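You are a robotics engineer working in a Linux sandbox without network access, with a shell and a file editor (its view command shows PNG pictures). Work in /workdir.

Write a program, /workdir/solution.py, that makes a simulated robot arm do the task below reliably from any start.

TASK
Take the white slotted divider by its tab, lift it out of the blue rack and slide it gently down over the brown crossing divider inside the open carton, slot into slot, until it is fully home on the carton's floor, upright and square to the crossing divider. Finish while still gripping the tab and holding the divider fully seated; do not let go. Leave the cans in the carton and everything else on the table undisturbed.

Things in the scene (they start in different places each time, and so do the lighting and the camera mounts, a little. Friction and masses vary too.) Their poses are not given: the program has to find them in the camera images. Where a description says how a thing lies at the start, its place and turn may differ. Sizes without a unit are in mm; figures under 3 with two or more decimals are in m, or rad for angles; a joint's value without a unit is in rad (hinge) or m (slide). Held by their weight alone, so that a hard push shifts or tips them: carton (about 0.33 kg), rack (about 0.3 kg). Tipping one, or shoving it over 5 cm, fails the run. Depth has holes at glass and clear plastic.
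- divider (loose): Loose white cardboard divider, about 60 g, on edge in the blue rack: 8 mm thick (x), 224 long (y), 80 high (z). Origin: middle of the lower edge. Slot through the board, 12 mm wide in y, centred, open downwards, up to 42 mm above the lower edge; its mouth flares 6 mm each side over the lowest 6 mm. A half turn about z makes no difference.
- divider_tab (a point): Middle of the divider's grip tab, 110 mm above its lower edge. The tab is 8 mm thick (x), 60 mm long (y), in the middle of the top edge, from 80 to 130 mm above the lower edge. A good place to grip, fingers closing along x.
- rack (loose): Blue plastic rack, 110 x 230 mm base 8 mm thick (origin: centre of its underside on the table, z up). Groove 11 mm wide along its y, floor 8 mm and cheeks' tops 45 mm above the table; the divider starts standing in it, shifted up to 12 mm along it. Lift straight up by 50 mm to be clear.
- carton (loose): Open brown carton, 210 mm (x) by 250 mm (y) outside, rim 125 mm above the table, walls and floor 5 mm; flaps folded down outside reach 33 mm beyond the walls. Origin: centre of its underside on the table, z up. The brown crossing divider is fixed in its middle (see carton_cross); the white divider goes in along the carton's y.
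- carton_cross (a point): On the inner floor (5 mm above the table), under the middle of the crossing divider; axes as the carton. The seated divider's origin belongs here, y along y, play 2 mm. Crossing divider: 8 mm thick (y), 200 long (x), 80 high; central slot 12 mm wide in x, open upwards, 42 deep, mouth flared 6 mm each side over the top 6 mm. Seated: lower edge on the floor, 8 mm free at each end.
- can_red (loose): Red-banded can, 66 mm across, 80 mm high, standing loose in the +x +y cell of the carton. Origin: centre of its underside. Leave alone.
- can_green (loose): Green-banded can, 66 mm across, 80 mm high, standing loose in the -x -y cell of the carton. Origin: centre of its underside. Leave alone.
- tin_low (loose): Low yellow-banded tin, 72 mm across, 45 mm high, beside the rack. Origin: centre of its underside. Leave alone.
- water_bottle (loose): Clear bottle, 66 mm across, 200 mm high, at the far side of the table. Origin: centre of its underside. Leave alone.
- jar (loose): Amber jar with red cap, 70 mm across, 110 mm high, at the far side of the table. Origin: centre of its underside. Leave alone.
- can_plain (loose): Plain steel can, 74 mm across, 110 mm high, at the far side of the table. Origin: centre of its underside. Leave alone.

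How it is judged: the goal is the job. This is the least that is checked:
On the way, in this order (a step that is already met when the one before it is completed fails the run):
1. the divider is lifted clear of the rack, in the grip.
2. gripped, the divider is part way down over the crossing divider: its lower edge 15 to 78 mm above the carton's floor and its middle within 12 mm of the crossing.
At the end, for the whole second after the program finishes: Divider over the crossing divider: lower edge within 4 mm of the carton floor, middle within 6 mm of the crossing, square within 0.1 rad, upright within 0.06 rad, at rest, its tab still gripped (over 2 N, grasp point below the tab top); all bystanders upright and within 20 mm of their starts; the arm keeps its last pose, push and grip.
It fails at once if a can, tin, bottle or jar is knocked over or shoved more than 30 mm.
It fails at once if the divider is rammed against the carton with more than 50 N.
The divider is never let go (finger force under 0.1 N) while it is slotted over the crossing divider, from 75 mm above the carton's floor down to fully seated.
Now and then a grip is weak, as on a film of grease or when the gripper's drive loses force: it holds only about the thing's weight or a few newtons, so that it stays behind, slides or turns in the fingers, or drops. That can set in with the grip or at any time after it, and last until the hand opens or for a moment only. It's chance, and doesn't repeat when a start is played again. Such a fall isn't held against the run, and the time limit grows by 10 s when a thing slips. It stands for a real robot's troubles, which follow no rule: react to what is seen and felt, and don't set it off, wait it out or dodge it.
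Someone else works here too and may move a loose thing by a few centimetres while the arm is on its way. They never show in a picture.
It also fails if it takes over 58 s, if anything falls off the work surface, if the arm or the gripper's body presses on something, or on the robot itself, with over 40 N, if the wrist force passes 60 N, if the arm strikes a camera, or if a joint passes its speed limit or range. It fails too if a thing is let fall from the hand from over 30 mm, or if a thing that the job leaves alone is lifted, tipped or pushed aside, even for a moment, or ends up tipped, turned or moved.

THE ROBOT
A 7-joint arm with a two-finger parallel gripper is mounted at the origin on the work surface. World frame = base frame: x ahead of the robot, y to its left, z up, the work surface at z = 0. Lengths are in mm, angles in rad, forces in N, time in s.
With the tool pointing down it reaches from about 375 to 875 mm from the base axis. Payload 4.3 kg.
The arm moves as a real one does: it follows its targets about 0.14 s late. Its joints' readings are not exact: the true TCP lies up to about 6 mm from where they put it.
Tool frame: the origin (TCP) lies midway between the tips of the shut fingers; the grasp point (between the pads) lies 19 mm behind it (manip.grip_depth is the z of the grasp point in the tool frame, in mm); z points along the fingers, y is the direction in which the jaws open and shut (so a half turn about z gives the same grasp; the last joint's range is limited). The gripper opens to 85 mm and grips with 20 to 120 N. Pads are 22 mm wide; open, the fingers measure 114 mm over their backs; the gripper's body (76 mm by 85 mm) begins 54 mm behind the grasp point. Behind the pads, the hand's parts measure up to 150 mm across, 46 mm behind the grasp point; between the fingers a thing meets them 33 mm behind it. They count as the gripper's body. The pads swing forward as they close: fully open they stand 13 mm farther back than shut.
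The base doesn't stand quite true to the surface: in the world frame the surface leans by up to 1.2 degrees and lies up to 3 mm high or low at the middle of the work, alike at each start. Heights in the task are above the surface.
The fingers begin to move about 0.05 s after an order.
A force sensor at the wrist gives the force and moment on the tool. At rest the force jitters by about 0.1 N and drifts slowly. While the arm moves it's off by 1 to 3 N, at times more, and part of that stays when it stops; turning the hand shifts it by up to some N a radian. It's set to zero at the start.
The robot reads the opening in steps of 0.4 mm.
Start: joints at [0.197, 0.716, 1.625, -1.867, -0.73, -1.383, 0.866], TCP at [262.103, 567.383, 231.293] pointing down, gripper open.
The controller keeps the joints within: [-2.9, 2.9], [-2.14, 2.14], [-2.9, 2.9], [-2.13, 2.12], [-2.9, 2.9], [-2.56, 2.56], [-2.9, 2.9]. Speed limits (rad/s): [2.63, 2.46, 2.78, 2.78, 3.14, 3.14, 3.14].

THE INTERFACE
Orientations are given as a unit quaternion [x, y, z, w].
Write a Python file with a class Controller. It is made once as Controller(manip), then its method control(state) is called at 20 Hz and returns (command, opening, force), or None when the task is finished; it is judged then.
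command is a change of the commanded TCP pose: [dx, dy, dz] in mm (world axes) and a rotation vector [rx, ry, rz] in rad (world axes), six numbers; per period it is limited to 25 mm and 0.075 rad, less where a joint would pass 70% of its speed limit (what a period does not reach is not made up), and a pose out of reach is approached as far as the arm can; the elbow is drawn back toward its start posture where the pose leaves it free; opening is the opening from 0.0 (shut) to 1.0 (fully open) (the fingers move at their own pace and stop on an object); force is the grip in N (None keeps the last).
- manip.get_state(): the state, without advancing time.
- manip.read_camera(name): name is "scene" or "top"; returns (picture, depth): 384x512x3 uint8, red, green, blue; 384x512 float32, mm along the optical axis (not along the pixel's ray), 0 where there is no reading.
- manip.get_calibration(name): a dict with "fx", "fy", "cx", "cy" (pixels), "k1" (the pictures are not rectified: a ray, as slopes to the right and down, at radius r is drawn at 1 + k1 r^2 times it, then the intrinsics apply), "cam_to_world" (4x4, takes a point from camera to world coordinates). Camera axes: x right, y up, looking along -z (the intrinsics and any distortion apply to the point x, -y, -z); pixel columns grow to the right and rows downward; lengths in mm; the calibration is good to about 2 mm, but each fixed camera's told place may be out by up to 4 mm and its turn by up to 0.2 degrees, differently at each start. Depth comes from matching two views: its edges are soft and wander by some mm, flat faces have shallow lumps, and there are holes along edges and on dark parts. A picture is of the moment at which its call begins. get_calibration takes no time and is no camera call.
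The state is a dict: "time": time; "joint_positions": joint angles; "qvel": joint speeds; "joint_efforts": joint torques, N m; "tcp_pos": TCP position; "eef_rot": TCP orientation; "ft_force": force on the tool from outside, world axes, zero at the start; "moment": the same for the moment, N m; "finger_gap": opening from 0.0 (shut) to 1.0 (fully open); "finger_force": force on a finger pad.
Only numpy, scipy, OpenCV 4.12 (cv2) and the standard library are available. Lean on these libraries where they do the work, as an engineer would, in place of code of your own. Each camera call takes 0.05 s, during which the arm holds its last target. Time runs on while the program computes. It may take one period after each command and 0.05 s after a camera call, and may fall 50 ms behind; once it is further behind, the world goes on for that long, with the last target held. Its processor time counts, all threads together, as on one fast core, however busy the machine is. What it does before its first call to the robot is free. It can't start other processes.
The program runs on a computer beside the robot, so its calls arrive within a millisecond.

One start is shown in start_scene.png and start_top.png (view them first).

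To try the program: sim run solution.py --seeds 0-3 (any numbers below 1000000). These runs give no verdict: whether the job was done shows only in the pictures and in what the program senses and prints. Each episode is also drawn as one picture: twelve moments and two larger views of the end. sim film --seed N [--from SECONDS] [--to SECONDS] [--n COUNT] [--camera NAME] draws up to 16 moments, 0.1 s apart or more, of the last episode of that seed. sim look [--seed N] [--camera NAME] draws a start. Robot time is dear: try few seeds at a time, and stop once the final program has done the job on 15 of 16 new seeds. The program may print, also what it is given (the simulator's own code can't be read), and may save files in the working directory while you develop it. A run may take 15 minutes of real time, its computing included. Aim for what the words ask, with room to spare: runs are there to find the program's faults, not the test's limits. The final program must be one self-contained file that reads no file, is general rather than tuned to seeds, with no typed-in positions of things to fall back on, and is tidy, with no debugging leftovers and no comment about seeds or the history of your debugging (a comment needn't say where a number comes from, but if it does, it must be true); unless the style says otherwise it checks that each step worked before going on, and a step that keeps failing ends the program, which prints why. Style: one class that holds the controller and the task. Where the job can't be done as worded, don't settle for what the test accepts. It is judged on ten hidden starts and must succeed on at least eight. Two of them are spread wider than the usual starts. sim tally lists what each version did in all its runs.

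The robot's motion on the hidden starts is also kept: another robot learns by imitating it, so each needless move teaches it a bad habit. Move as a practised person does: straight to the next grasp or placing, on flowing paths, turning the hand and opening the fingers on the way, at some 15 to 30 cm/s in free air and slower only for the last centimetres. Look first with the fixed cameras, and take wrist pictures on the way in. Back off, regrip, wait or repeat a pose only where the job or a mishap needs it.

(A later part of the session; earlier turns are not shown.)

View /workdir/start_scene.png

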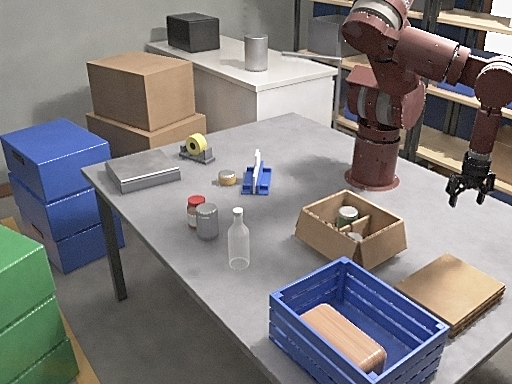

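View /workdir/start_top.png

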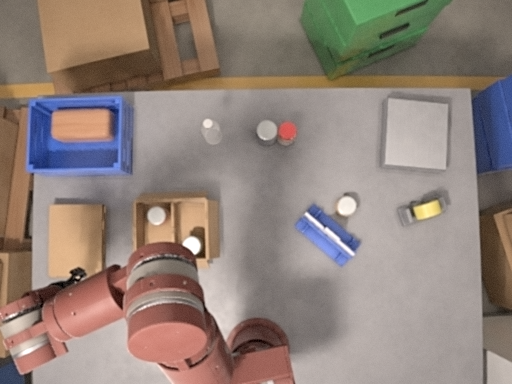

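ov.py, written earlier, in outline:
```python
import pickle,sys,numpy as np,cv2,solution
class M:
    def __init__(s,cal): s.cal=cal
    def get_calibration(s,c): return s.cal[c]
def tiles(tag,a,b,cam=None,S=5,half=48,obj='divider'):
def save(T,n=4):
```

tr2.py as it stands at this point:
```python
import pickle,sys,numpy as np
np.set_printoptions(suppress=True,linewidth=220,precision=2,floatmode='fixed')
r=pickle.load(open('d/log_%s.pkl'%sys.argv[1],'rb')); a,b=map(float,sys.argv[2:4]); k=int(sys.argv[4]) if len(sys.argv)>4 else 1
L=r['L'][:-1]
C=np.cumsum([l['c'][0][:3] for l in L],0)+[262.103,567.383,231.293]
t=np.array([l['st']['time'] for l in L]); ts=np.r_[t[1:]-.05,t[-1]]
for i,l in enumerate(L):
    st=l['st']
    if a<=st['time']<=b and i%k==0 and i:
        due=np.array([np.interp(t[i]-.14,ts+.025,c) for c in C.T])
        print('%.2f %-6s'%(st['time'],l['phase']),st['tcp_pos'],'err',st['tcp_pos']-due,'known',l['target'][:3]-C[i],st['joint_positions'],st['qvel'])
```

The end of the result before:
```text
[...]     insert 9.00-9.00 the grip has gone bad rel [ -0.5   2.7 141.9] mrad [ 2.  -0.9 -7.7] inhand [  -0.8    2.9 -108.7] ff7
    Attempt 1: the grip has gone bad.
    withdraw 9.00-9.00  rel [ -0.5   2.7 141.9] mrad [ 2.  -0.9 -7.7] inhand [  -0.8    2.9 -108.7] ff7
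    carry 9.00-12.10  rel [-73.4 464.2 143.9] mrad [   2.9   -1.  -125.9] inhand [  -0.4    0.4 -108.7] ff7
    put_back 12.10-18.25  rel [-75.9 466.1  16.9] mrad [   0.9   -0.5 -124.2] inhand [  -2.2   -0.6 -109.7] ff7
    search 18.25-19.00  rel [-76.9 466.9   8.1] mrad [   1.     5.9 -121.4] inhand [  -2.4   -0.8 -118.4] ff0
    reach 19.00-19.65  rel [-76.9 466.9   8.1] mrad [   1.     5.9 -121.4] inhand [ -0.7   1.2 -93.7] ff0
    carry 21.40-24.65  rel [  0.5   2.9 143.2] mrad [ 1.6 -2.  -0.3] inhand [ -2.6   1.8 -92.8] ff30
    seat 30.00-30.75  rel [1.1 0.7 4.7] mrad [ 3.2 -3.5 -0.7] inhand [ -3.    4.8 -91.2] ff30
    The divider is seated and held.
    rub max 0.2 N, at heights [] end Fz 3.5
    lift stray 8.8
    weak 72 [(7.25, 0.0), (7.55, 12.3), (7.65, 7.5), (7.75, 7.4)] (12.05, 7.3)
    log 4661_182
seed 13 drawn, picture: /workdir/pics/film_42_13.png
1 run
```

```bash
cd /workdir; python3 -c "
from ov import *
table('4441_373',9.9,16);print();table('4661_182',18.5,19.1);table('4631_168',12,12.4)
save(tiles('4441_373',9.9,10.1)+tiles('4661_182',18.5,19.1)+tiles('4631_168',12,12.4)+tiles('4441_373',15.5,16,half=48))"
```

View /workdir/z.png

View /workdir/pics/film_41_16.png

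```text
10.04 divider top   0 sur -1.0 sup 0.5 share 0.07 cpu 15 [-0.5 -5.4  0.0  0.0 -0.0  0.0]
10.04 divider scene 0 sur -1.0 sup 4.8 share 0.28 cpu 20 [ 16.0   1.1  -0.2  -0.1   0.6 -17.0]
10.04 divider top   1 sur 0.4 sup 10.4 share 0.55 cpu 23 [  4.8   1.5   0.0   7.6 -13.3   1.5]
10.04 divider scene 0 sur -1.0 sup 0.8 share 0.03 cpu 23 [-0.6  0.9  0.0 -0.1  0.4  0.2]
11.04 divider top   1 sur 0.3 sup 7.6 share 0.54 cpu 24 [-0.1  0.7  0.1  4.5 -7.9 -1.8]
11.04 carton  top   1 sur 0.2 sup 76.4 share 0.59 cpu 31 [-0.5  0.2  2.2 -0.9 -0.3  1.2]
11.44 divider scene 0 sur -1.0 sup 0.9 share 0.03 cpu 27 [-1.1  2.2  0.2 -0.1 -0.0  0.5]
11.44 carton  scene 1 sur 0.6 sup 70.8 share 0.74 cpu 27 [ 0.5 -0.2  0.5  1.0  0.6 -1.0]
11.84 divider top   0 sur -1.0 sup 0.0 share 0.00 cpu 15 [ 0.0 -0.0  0.0  0.0  0.0  0.0]
11.84 carton  top   1 sur 0.3 sup 76.2 share 0.59 cpu 31 [-0.4  0.4  2.2 -0.7 -0.7  1.6]
12.19 divider scene 0 sur -1.0 sup 0.7 share 0.02 cpu 23 [-0.3  0.1  0.2  0.0  0.3 -0.0]
12.34 divider top   1 sur 0.0 sup 3.9 share 0.58 cpu 15 [ 0.3  0.1  0.0  0.1 -0.2  0.6]
12.49 divider scene 0 sur -1.0 sup 0.6 share 0.02 cpu 23 [-0.3  0.3  0.2  0.1  0.1  0.4]
12.64 divider top   1 sur 0.0 sup 4.1 share 0.56 cpu 20 [ 0.2  0.1  0.0  0.0 -0.1  0.3]
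12.79 divider scene 0 sur -1.0 sup 1.2 share 0.04 cpu 27 [-2.0  2.9  0.9  0.9 -1.9  1.0]
12.94 divider top   1 sur 0.0 sup 4.0 share 0.54 cpu 19 [ 0.1  0.0  0.0  0.0 -0.0 -0.4]
13.14 divider scene 0 sur -1.0 sup 2.2 share 0.07 cpu 28 [-0.6  1.8 -0.7 -1.2  1.7 -0.5]
13.34 divider top   1 sur 0.0 sup 4.1 share 0.55 cpu 15 [ 0.1  0.0  0.0  0.0 -0.0 -0.2]
15.89 divider top   0 sur -1.0 sup 4.1 share 0.55 cpu 20 [-1.1 -0.6  0.0  0.1 -0.2 -4.7]
15.89 divider scene 0 sur -1.0 sup 4.5 share 0.15 cpu 23 [ 7.9 16.5 -0.2 -1.3  2.3 13.3]
15.89 divider top   0 sur -1.0 sup 1.8 share 0.10 cpu 19 [  7.2  -2.5   0.0  -0.4   0.2 -53.7]
15.89 divider scene 0 sur -1.0 sup 5.6 share 0.35 cpu 15 [ 18.3  18.6  -0.3  -1.0  -3.8 -30.4]

19.00 divider top   0 sur -1.0 sup 0.0 share 0.00 cpu 20 [-0.0 -0.0  0.0  0.0 -0.0  0.0]
19.00 divider scene 1 sur 0.1 sup 17.2 share 0.74 cpu 19 [-1.1  0.9 -0.1  2.6  7.3  2.9]
12.34 divider top   0 sur -1.0 sup 0.0 share 0.00 cpu 11 [ 0.0  0.0  0.0  0.0 -0.0  0.0]
12.34 divider scene 1 sur 0.0 sup 17.1 share 0.87 cpu 19 [ 1.3  2.8  0.0 -0.1  1.9  4.7]
```

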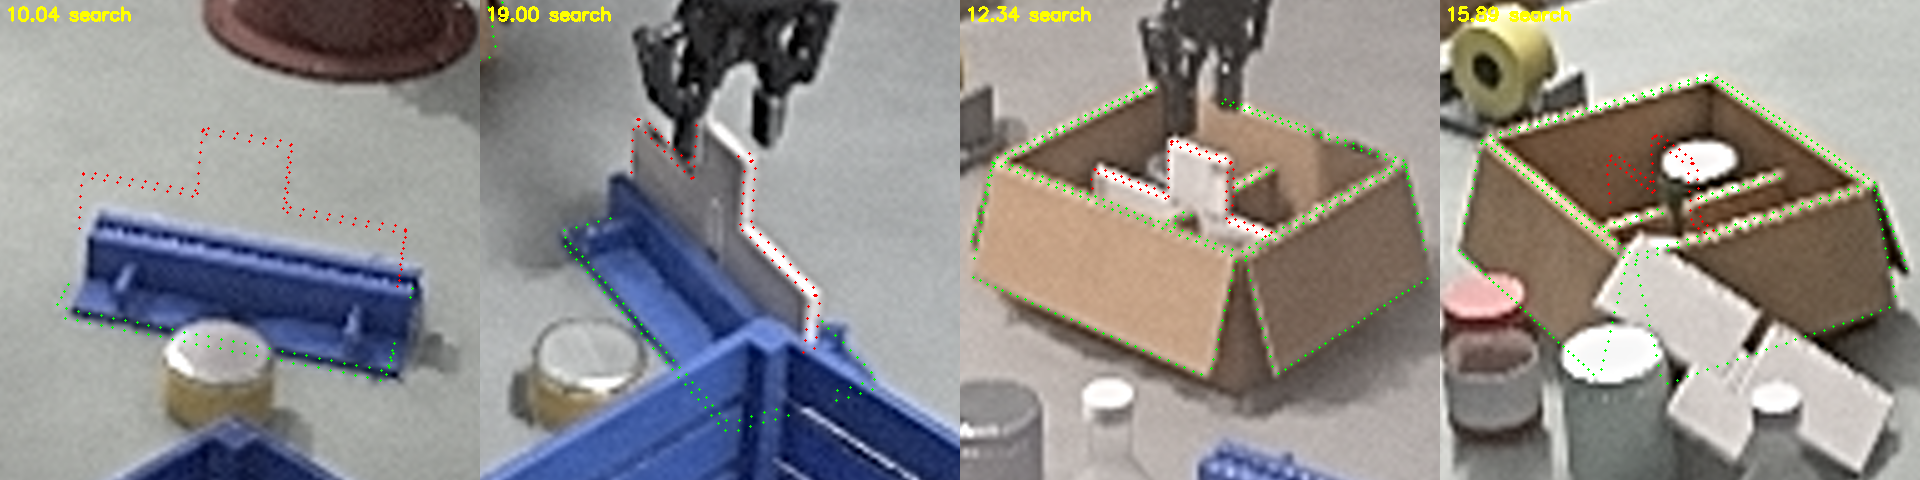

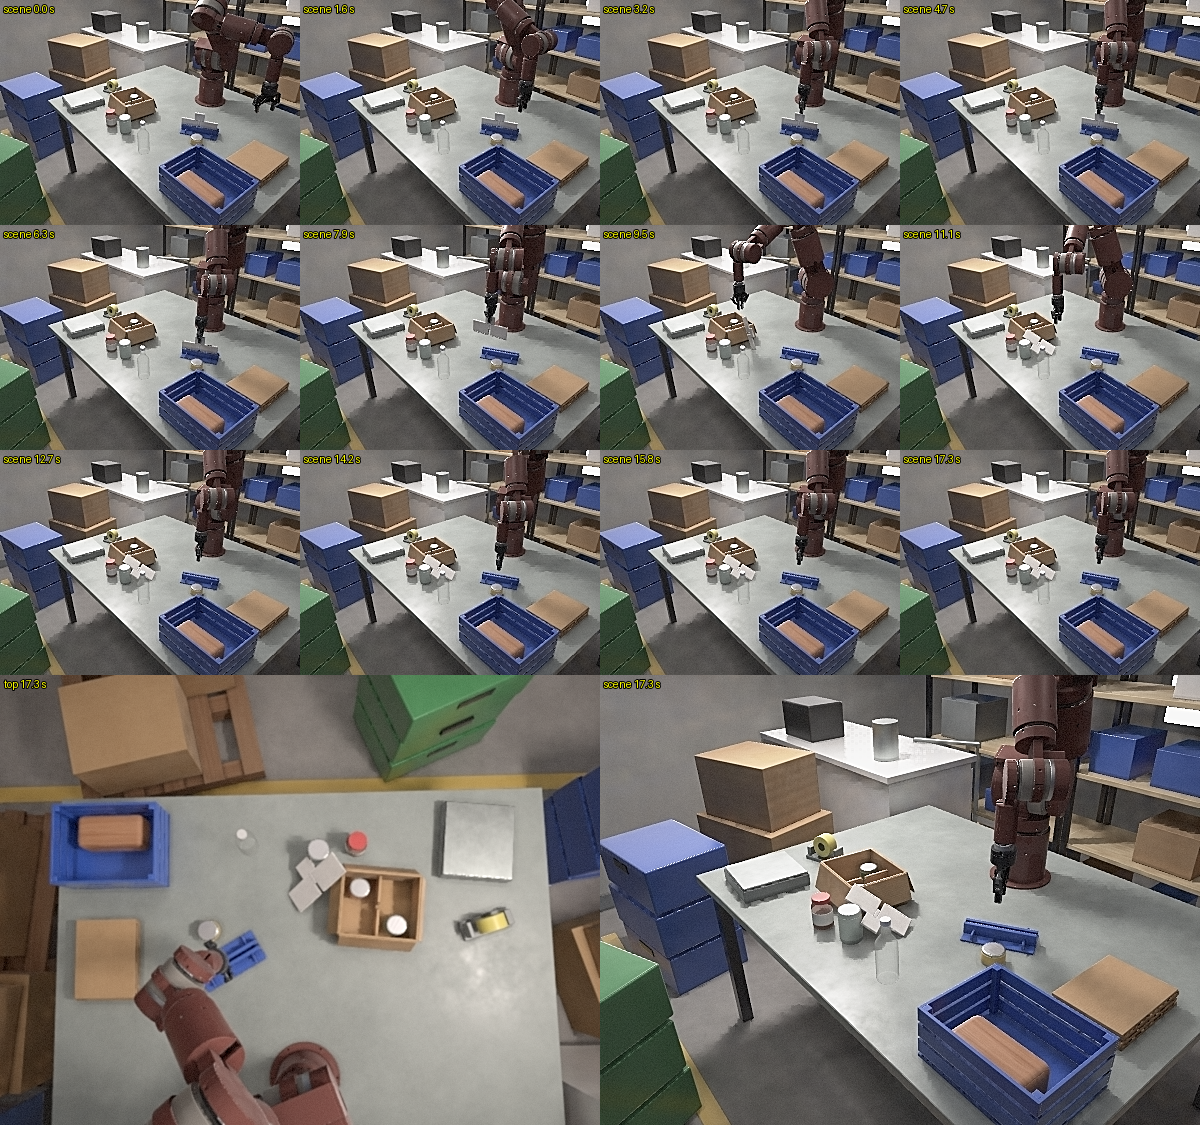

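```bash
cd /workdir; python3 tr2.py 4441_373 0.5 7.3 2 | cut -c1-175
```

```text
0.59 reach  [264.00 565.96 230.31] err [-0.76  1.83  3.21] known [-0.08 -0.21 -0.40] [ 0.19  0.72  1.63 -1.87 -0.73 -1.38  0.85] [-0.11  0.02  0.04 -0.12 -0.07  0.08 -0.25]
0.69 reach  [269.98 559.89 225.06] err [-1.83  4.46  4.96] known [-0.08 -0.21 -0.40] [ 0.17  0.72  1.63 -1.89 -0.74 -1.37  0.81] [-0.30  0.07  0.14 -0.29 -0.09  0.10 -0.50]
0.79 reach  [279.70 545.54 218.39] err [-3.37  4.41  3.18] known [-0.08 -0.21 -0.40] [ 0.13  0.73  1.65 -1.92 -0.75 -1.36  0.75] [-0.49  0.07  0.25 -0.35 -0.03  0.06 -0.71]
0.89 reach  [293.09 526.55 214.09] err [-4.66  5.44  1.88] known [-0.08 -0.21 -0.40] [ 0.07  0.73  1.68 -1.96 -0.75 -1.36  0.67] [-0.65  0.03  0.34 -0.37  0.00  0.07 -0.81]
0.99 reach  [309.39 505.06 212.36] err [-3.32  6.42  1.81] known [-0.08 -0.21 -0.40] [ 0.01  0.73  1.72 -2.00 -0.75 -1.35  0.59] [-0.70 -0.00  0.38 -0.38  0.00  0.05 -0.85]
1.14 reach  [330.43 474.79 211.36] err [-0.62  6.87  1.80] known [-0.08 -0.21 -0.40] [-0.09  0.73  1.77 -2.05 -0.75 -1.35  0.48] [-0.50 -0.00  0.27 -0.24  0.05  0.03 -0.69]
1.24 reach  [340.08 457.19 210.76] err [0.37 5.29 1.38] known [-0.08 -0.21 -0.40] [-0.14  0.73  1.80 -2.07 -0.74 -1.34  0.41] [-0.58 -0.00  0.30 -0.28  0.10  0.07 -0.86]
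1.34 reach  [348.42 437.38 209.40] err [-3.23  9.69  0.10] known [-0.08 -0.21 -0.40] [-0.20  0.72  1.82 -2.10 -0.72 -1.32  0.29] [-0.57 -0.42 -0.08 -0.28  0.45  0.66 -1.50]
1.49 reach  [356.14 410.12 205.64] err [-11.35  19.70  -3.61] known [-0.08 -0.21 -0.40] [-0.24  0.57  1.69 -2.12 -0.59 -1.16  0.05] [ 0.02 -1.24 -1.26  0.00  0.82  0.87 -1.29]
1.59 reach  [371.59 386.00 208.99] err [-1.27 10.15 -0.26] known [-0.08 -0.21 -0.40] [-0.23  0.46  1.57 -2.12 -0.52 -1.09 -0.11] [ 0.24 -1.00 -1.27 -0.00  0.72  0.69 -1.83]
1.69 reach  [378.26 367.75 210.56] err [-2.37 15.64  1.30] known [-0.08 -0.21 -0.40] [-0.19  0.37  1.43 -2.12 -0.44 -1.02 -0.31] [ 0.47 -0.76 -1.53  0.00  0.85  0.67 -2.02]
1.79 reach  [384.55 345.15 209.29] err [-2.78 17.26  2.41] known [-0.08 -0.21 -0.40] [-0.13  0.31  1.27 -2.12 -0.37 -0.96 -0.51] [ 0.67 -0.47 -1.71 -0.00  0.59  0.47 -1.80]
1.94 reach  [393.15 314.25 203.30] err [-0.11 13.05  4.57] known [-0.08 -0.21 -0.40] [-0.04  0.27  1.05 -2.12 -0.31 -0.91 -0.71] [ 0.53 -0.06 -1.04 -0.00  0.21  0.24 -1.10]
2.04 reach  [393.68 304.78 197.04] err [-1.65 14.80  3.24] known [-0.08 -0.21 -0.40] [ 0.01  0.27  0.95 -2.12 -0.29 -0.88 -0.81] [ 0.57  0.01 -1.01 -0.00  0.20  0.30 -1.00]
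2.19 reach  [396.28 286.42 186.76] err [-2.07 15.87  4.07] known [-0.08 -0.21 -0.40] [ 0.10  0.28  0.80 -2.12 -0.27 -0.84 -0.93] [ 0.43  0.05 -0.84 -0.00  0.10  0.18 -0.52]
2.29 reach  [397.38 277.50 181.53] err [-1.68 12.56  2.88] known [-0.08 -0.21 -0.40] [ 0.13  0.28  0.73 -2.12 -0.26 -0.82 -0.99] [ 0.34  0.07 -0.57  0.00  0.07  0.19 -0.50]
2.44 reach  [397.71 270.31 173.93] err [-2.17 14.34  3.19] known [-0.08 -0.21 -0.40] [ 0.18  0.30  0.65 -2.12 -0.25 -0.80 -1.04] [ 0.24  0.07 -0.41  0.00  0.05  0.12 -0.30]
2.59 reach  [398.23 264.60 167.59] err [-2.21 13.75  2.81] known [-0.08 -0.21 -0.40] [ 0.21  0.31  0.60 -2.12 -0.24 -0.78 -1.08] [ 0.18  0.07 -0.30  0.00  0.03  0.10 -0.15]
2.69 reach  [398.03 262.33 164.11] err [-2.60 13.09  1.68] known [-0.08 -0.21 -0.40] [ 0.23  0.31  0.58 -2.12 -0.24 -0.77 -1.09] [ 0.15  0.06 -0.22 -0.00  0.04  0.09 -0.13]
2.84 reach  [397.18 260.80 159.41] err [-3.47 13.61  0.75] known [-0.08 -0.21 -0.40] [ 0.25  0.32  0.55 -2.12 -0.24 -0.76 -1.11] [ 0.10  0.05 -0.14 -0.00  0.01  0.05 -0.06]
2.99 reach  [396.82 260.09 156.67] err [-3.98 13.75  0.13] known [-0.08 -0.21 -0.40] [ 0.26  0.33  0.53 -2.12 -0.24 -0.75 -1.11] [ 0.05  0.03 -0.07  0.00  0.00  0.04 -0.02]
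3.09 reach  [396.72 259.89 155.67] err [-4.14 13.76 -0.21] known [-0.08 -0.21 -0.40] [ 0.26  0.33  0.53 -2.12 -0.23 -0.75 -1.12] [ 0.03  0.01 -0.04  0.00  0.00  0.02 -0.02]
3.24 reach  [396.74 259.51 154.87] err [-3.94 13.64 -0.14] known [-0.08 -0.21 -0.40] [ 0.27  0.33  0.52 -2.12 -0.23 -0.75 -1.12] [ 0.02  0.01 -0.04  0.00  0.00  0.01 -0.01]
3.39 reach  [396.75 259.18 154.37] err [-3.94 13.42 -0.25] known [-0.08 -0.21 -0.40] [ 0.27  0.33  0.52 -2.12 -0.23 -0.74 -1.12] [ 0.01  0.01 -0.01  0.00  0.00  0.01 -0.00]
3.49 reach  [396.66 259.25 154.15] err [-4.05 13.51 -0.37] known [-0.08 -0.21 -0.40] [ 0.27  0.33  0.52 -2.12 -0.23 -0.74 -1.12] [ 0.01  0.00 -0.01 -0.00  0.00  0.00 -0.01]
3.64 reach  [396.52 259.14 153.94] err [-3.97 13.48 -0.43] known [-0.08 -0.21 -0.40] [ 0.27  0.33  0.51 -2.12 -0.23 -0.74 -1.12] [ 0.01  0.00 -0.02  0.00  0.01  0.00 -0.00]
3.79 reach  [396.34 258.99 153.78] err [-4.15 13.38 -0.49] known [-0.08 -0.21 -0.40] [ 0.27  0.33  0.51 -2.12 -0.23 -0.74 -1.12] [ 0.00  0.00 -0.00  0.00  0.00  0.00 -0.00]
3.89 reach  [396.32 259.09 153.76] err [-4.19 13.49 -0.48] known [-0.08 -0.21 -0.40] [ 0.27  0.33  0.51 -2.12 -0.23 -0.74 -1.12] [ 0.00  0.00 -0.00  0.00 -0.00  0.00 -0.00]
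4.04 reach  [396.27 258.96 153.68] err [-4.03 13.42 -0.50] known [-3.95 13.46 -0.47] [ 0.27  0.33  0.51 -2.12 -0.23 -0.74 -1.12] [ 0.01  0.00 -0.01 -0.00  0.00  0.00 -0.03]
4.19 reach  [395.77 257.70 153.40] err [-5.61 15.85 -1.97] known [-3.95 13.46 -0.47] [ 0.27  0.33  0.51 -2.12 -0.23 -0.74 -1.14] [-0.01 -0.00 -0.03  0.00  0.06 -0.00 -0.14]
4.29 reach  [396.09 255.80 153.71] err [-6.14 16.79 -2.95] known [-3.95 13.46 -0.47] [ 0.27  0.33  0.50 -2.12 -0.22 -0.74 -1.16] [-0.05 -0.03 -0.03 -0.00  0.05  0.00 -0.19]
4.44 reach  [398.57 250.38 155.45] err [-4.69 15.36 -1.30] known [-3.95 13.46 -0.47] [ 0.27  0.33  0.50 -2.12 -0.22 -0.74 -1.18] [-0.02 -0.02 -0.07 -0.00  0.02  0.00 -0.12]
4.59 reach  [400.99 244.74 154.39] err [-2.77 11.58  2.65] known [-3.95 13.46 -0.47] [ 0.27  0.33  0.48 -2.12 -0.21 -0.74 -1.20] [ 0.10  0.05 -0.20 -0.00  0.00  0.12 -0.06]
4.69 reach  [402.41 244.03 149.18] err [-1.49 11.37  3.36] known [-3.95 13.46 -0.47] [ 0.29  0.34  0.45 -2.12 -0.21 -0.72 -1.20] [ 0.27  0.18 -0.34 -0.00  0.00  0.24 -0.07]
4.84 reach  [401.23 242.74 133.61] err [-2.67 10.67  3.73] known [-3.95 13.46 -0.47] [ 0.33  0.37  0.39 -2.12 -0.21 -0.68 -1.21] [ 0.27  0.23 -0.33  0.00  0.00  0.19 -0.05]
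4.94 reach  [400.33 242.84 123.76] err [-3.60 10.94  1.43] known [-3.95 13.46 -0.47] [ 0.36  0.40  0.36 -2.12 -0.21 -0.66 -1.22] [ 0.25  0.21 -0.29  0.00  0.00  0.25 -0.04]
5.04 reach  [400.10 243.45 114.71] err [-3.88 11.68  1.11] known [-3.95 13.46 -0.47] [ 0.38  0.42  0.34 -2.12 -0.21 -0.64 -1.22] [ 0.20  0.19 -0.23  0.00  0.00  0.20 -0.03]
5.14 reach  [399.57 243.68 107.59] err [-4.44 11.96  0.12] known [-3.95 13.46 -0.47] [ 0.40  0.43  0.32 -2.12 -0.21 -0.62 -1.22] [ 0.13  0.13 -0.15 -0.00  0.00  0.13 -0.02]
5.24 reach  [399.28 244.25 103.07] err [-4.74 12.57 -0.44] known [-3.95 13.46 -0.47] [ 0.41  0.44  0.31 -2.12 -0.21 -0.61 -1.22] [ 0.07  0.07 -0.08 -0.00 -0.00  0.09 -0.01]
5.34 grip   [399.52 244.81 100.83] err [-4.50 13.13 -0.36] known [-3.95 13.46 -0.47] [ 0.41  0.45  0.30 -2.12 -0.21 -0.60 -1.22] [ 0.04  0.03 -0.04 -0.00  0.00  0.05 -0.01]
5.44 grip   [399.95 244.89  99.94] err [-4.08 13.22 -0.03] known [-3.95 13.46 -0.47] [ 0.42  0.45  0.30 -2.12 -0.21 -0.60 -1.22] [ 0.02  0.01 -0.03 -0.00 -0.00  0.02 -0.00]
5.54 grip   [400.16 244.68  99.71] err [-3.87 13.01 -0.13] known [-3.95 13.46 -0.47] [ 0.42  0.45  0.30 -2.12 -0.21 -0.60 -1.23] [ 0.00  0.00 -0.01 -0.00 -0.00  0.01 -0.00]
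5.64 grip   [400.21 244.72  99.64] err [-3.82 13.05 -0.19] known [-3.95 13.46 -0.47] [ 0.42  0.45  0.30 -2.12 -0.21 -0.60 -1.23] [ 0.00  0.00  0.00 -0.00 -0.00  0.00 -0.00]
5.74 grip   [400.13 244.83  99.52] err [-3.90 13.16 -0.32] known [-3.95 13.46 -0.47] [ 0.42  0.45  0.30 -2.12 -0.21 -0.60 -1.23] [ 0.00  0.01  0.00  0.00  0.00  0.00 -0.00]
5.84 grip   [400.12 245.08  99.32] err [-3.91 13.41 -0.51] known [-3.95 13.46 -0.47] [ 0.42  0.45  0.30 -2.12 -0.21 -0.60 -1.23] [ 0.00 -0.00 -0.00  0.00  0.00  0.00 -0.00]
5.94 lift   [400.11 245.05  99.34] err [-3.92 13.38 -0.50] known [-3.95 13.46 -0.47] [ 0.42  0.45  0.29 -2.12 -0.21 -0.60 -1.23] [ 0.00  0.00  0.00 -0.00  0.00  0.00  0.00]
6.04 lift   [399.93 245.08  99.33] err [-4.10 13.40 -1.74] known [-3.95 13.46 -0.47] [ 0.42  0.45  0.29 -2.12 -0.21 -0.60 -1.23] [-0.00 -0.00  0.00 -0.00  0.02  0.00 -0.02]
6.14 lift   [398.92 244.76 100.21] err [-5.10 13.06 -4.35] known [-3.95 13.46 -0.47] [ 0.42  0.45  0.29 -2.12 -0.21 -0.60 -1.23] [ 0.00 -0.04  0.00 -0.00  0.05 -0.09 -0.03]
6.24 lift   [396.49 242.78 103.13] err [-7.61 11.10 -4.93] known [-3.95 13.46 -0.47] [ 0.42  0.44  0.30 -2.12 -0.21 -0.61 -1.23] [-0.01 -0.09  0.03  0.00  0.04 -0.13 -0.03]
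6.34 lift   [395.03 242.14 107.18] err [-9.56 10.22 -4.38] known [-3.95 13.46 -0.47] [ 0.42  0.43  0.30 -2.12 -0.20 -0.62 -1.24] [-0.04 -0.09  0.06 -0.00  0.03 -0.10 -0.03]
6.49 lift   [392.88 240.29 112.10] err [-13.10   7.44  -5.23] known [-3.95 13.46 -0.47] [ 0.41  0.42  0.31 -2.12 -0.20 -0.64 -1.24] [-0.04 -0.05  0.03  0.00  0.03 -0.10 -0.02]
6.59 lift   [391.47 238.38 114.18] err [-15.00   5.26  -5.89] known [-3.95 13.46 -0.47] [ 0.41  0.42  0.31 -2.12 -0.19 -0.65 -1.24] [-0.03 -0.05  0.02  0.00  0.04 -0.12 -0.04]
6.74 lift   [391.35 237.84 120.31] err [-16.61   3.40  -8.00] known [-3.95 13.46 -0.47] [ 0.40  0.41  0.32 -2.11 -0.19 -0.67 -1.25] [-0.03 -0.07  0.04  0.13  0.04 -0.12 -0.03]
6.84 lift   [397.22 242.70 127.13] err [-11.35   7.61  -4.81] known [-3.95 13.46 -0.47] [ 0.40  0.40  0.32 -2.10 -0.18 -0.68 -1.25] [-0.03 -0.08  0.04  0.15  0.04 -0.14 -0.05]
6.99 lift   [400.68 245.84 139.01] err [-7.19 11.08 -4.72] known [-3.95 13.46 -0.47] [ 0.39  0.38  0.33 -2.08 -0.17 -0.71 -1.26] [-0.03 -0.14  0.04  0.05  0.08 -0.15 -0.05]
7.09 lift   [399.88 245.12 146.92] err [-6.94 11.18 -3.48] known [-3.95 13.46 -0.47] [ 0.39  0.37  0.33 -2.08 -0.16 -0.73 -1.27] [-0.05 -0.19  0.04  0.04  0.11 -0.25 -0.11]
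7.19 carry  [396.71 242.32 159.69] err [-8.62  9.66 -6.30] known [-3.95 13.46 -0.47] [ 0.38  0.34  0.33 -2.07 -0.15 -0.76 -1.28] [-0.08 -0.30  0.07  0.12  0.18 -0.44 -0.14]
```

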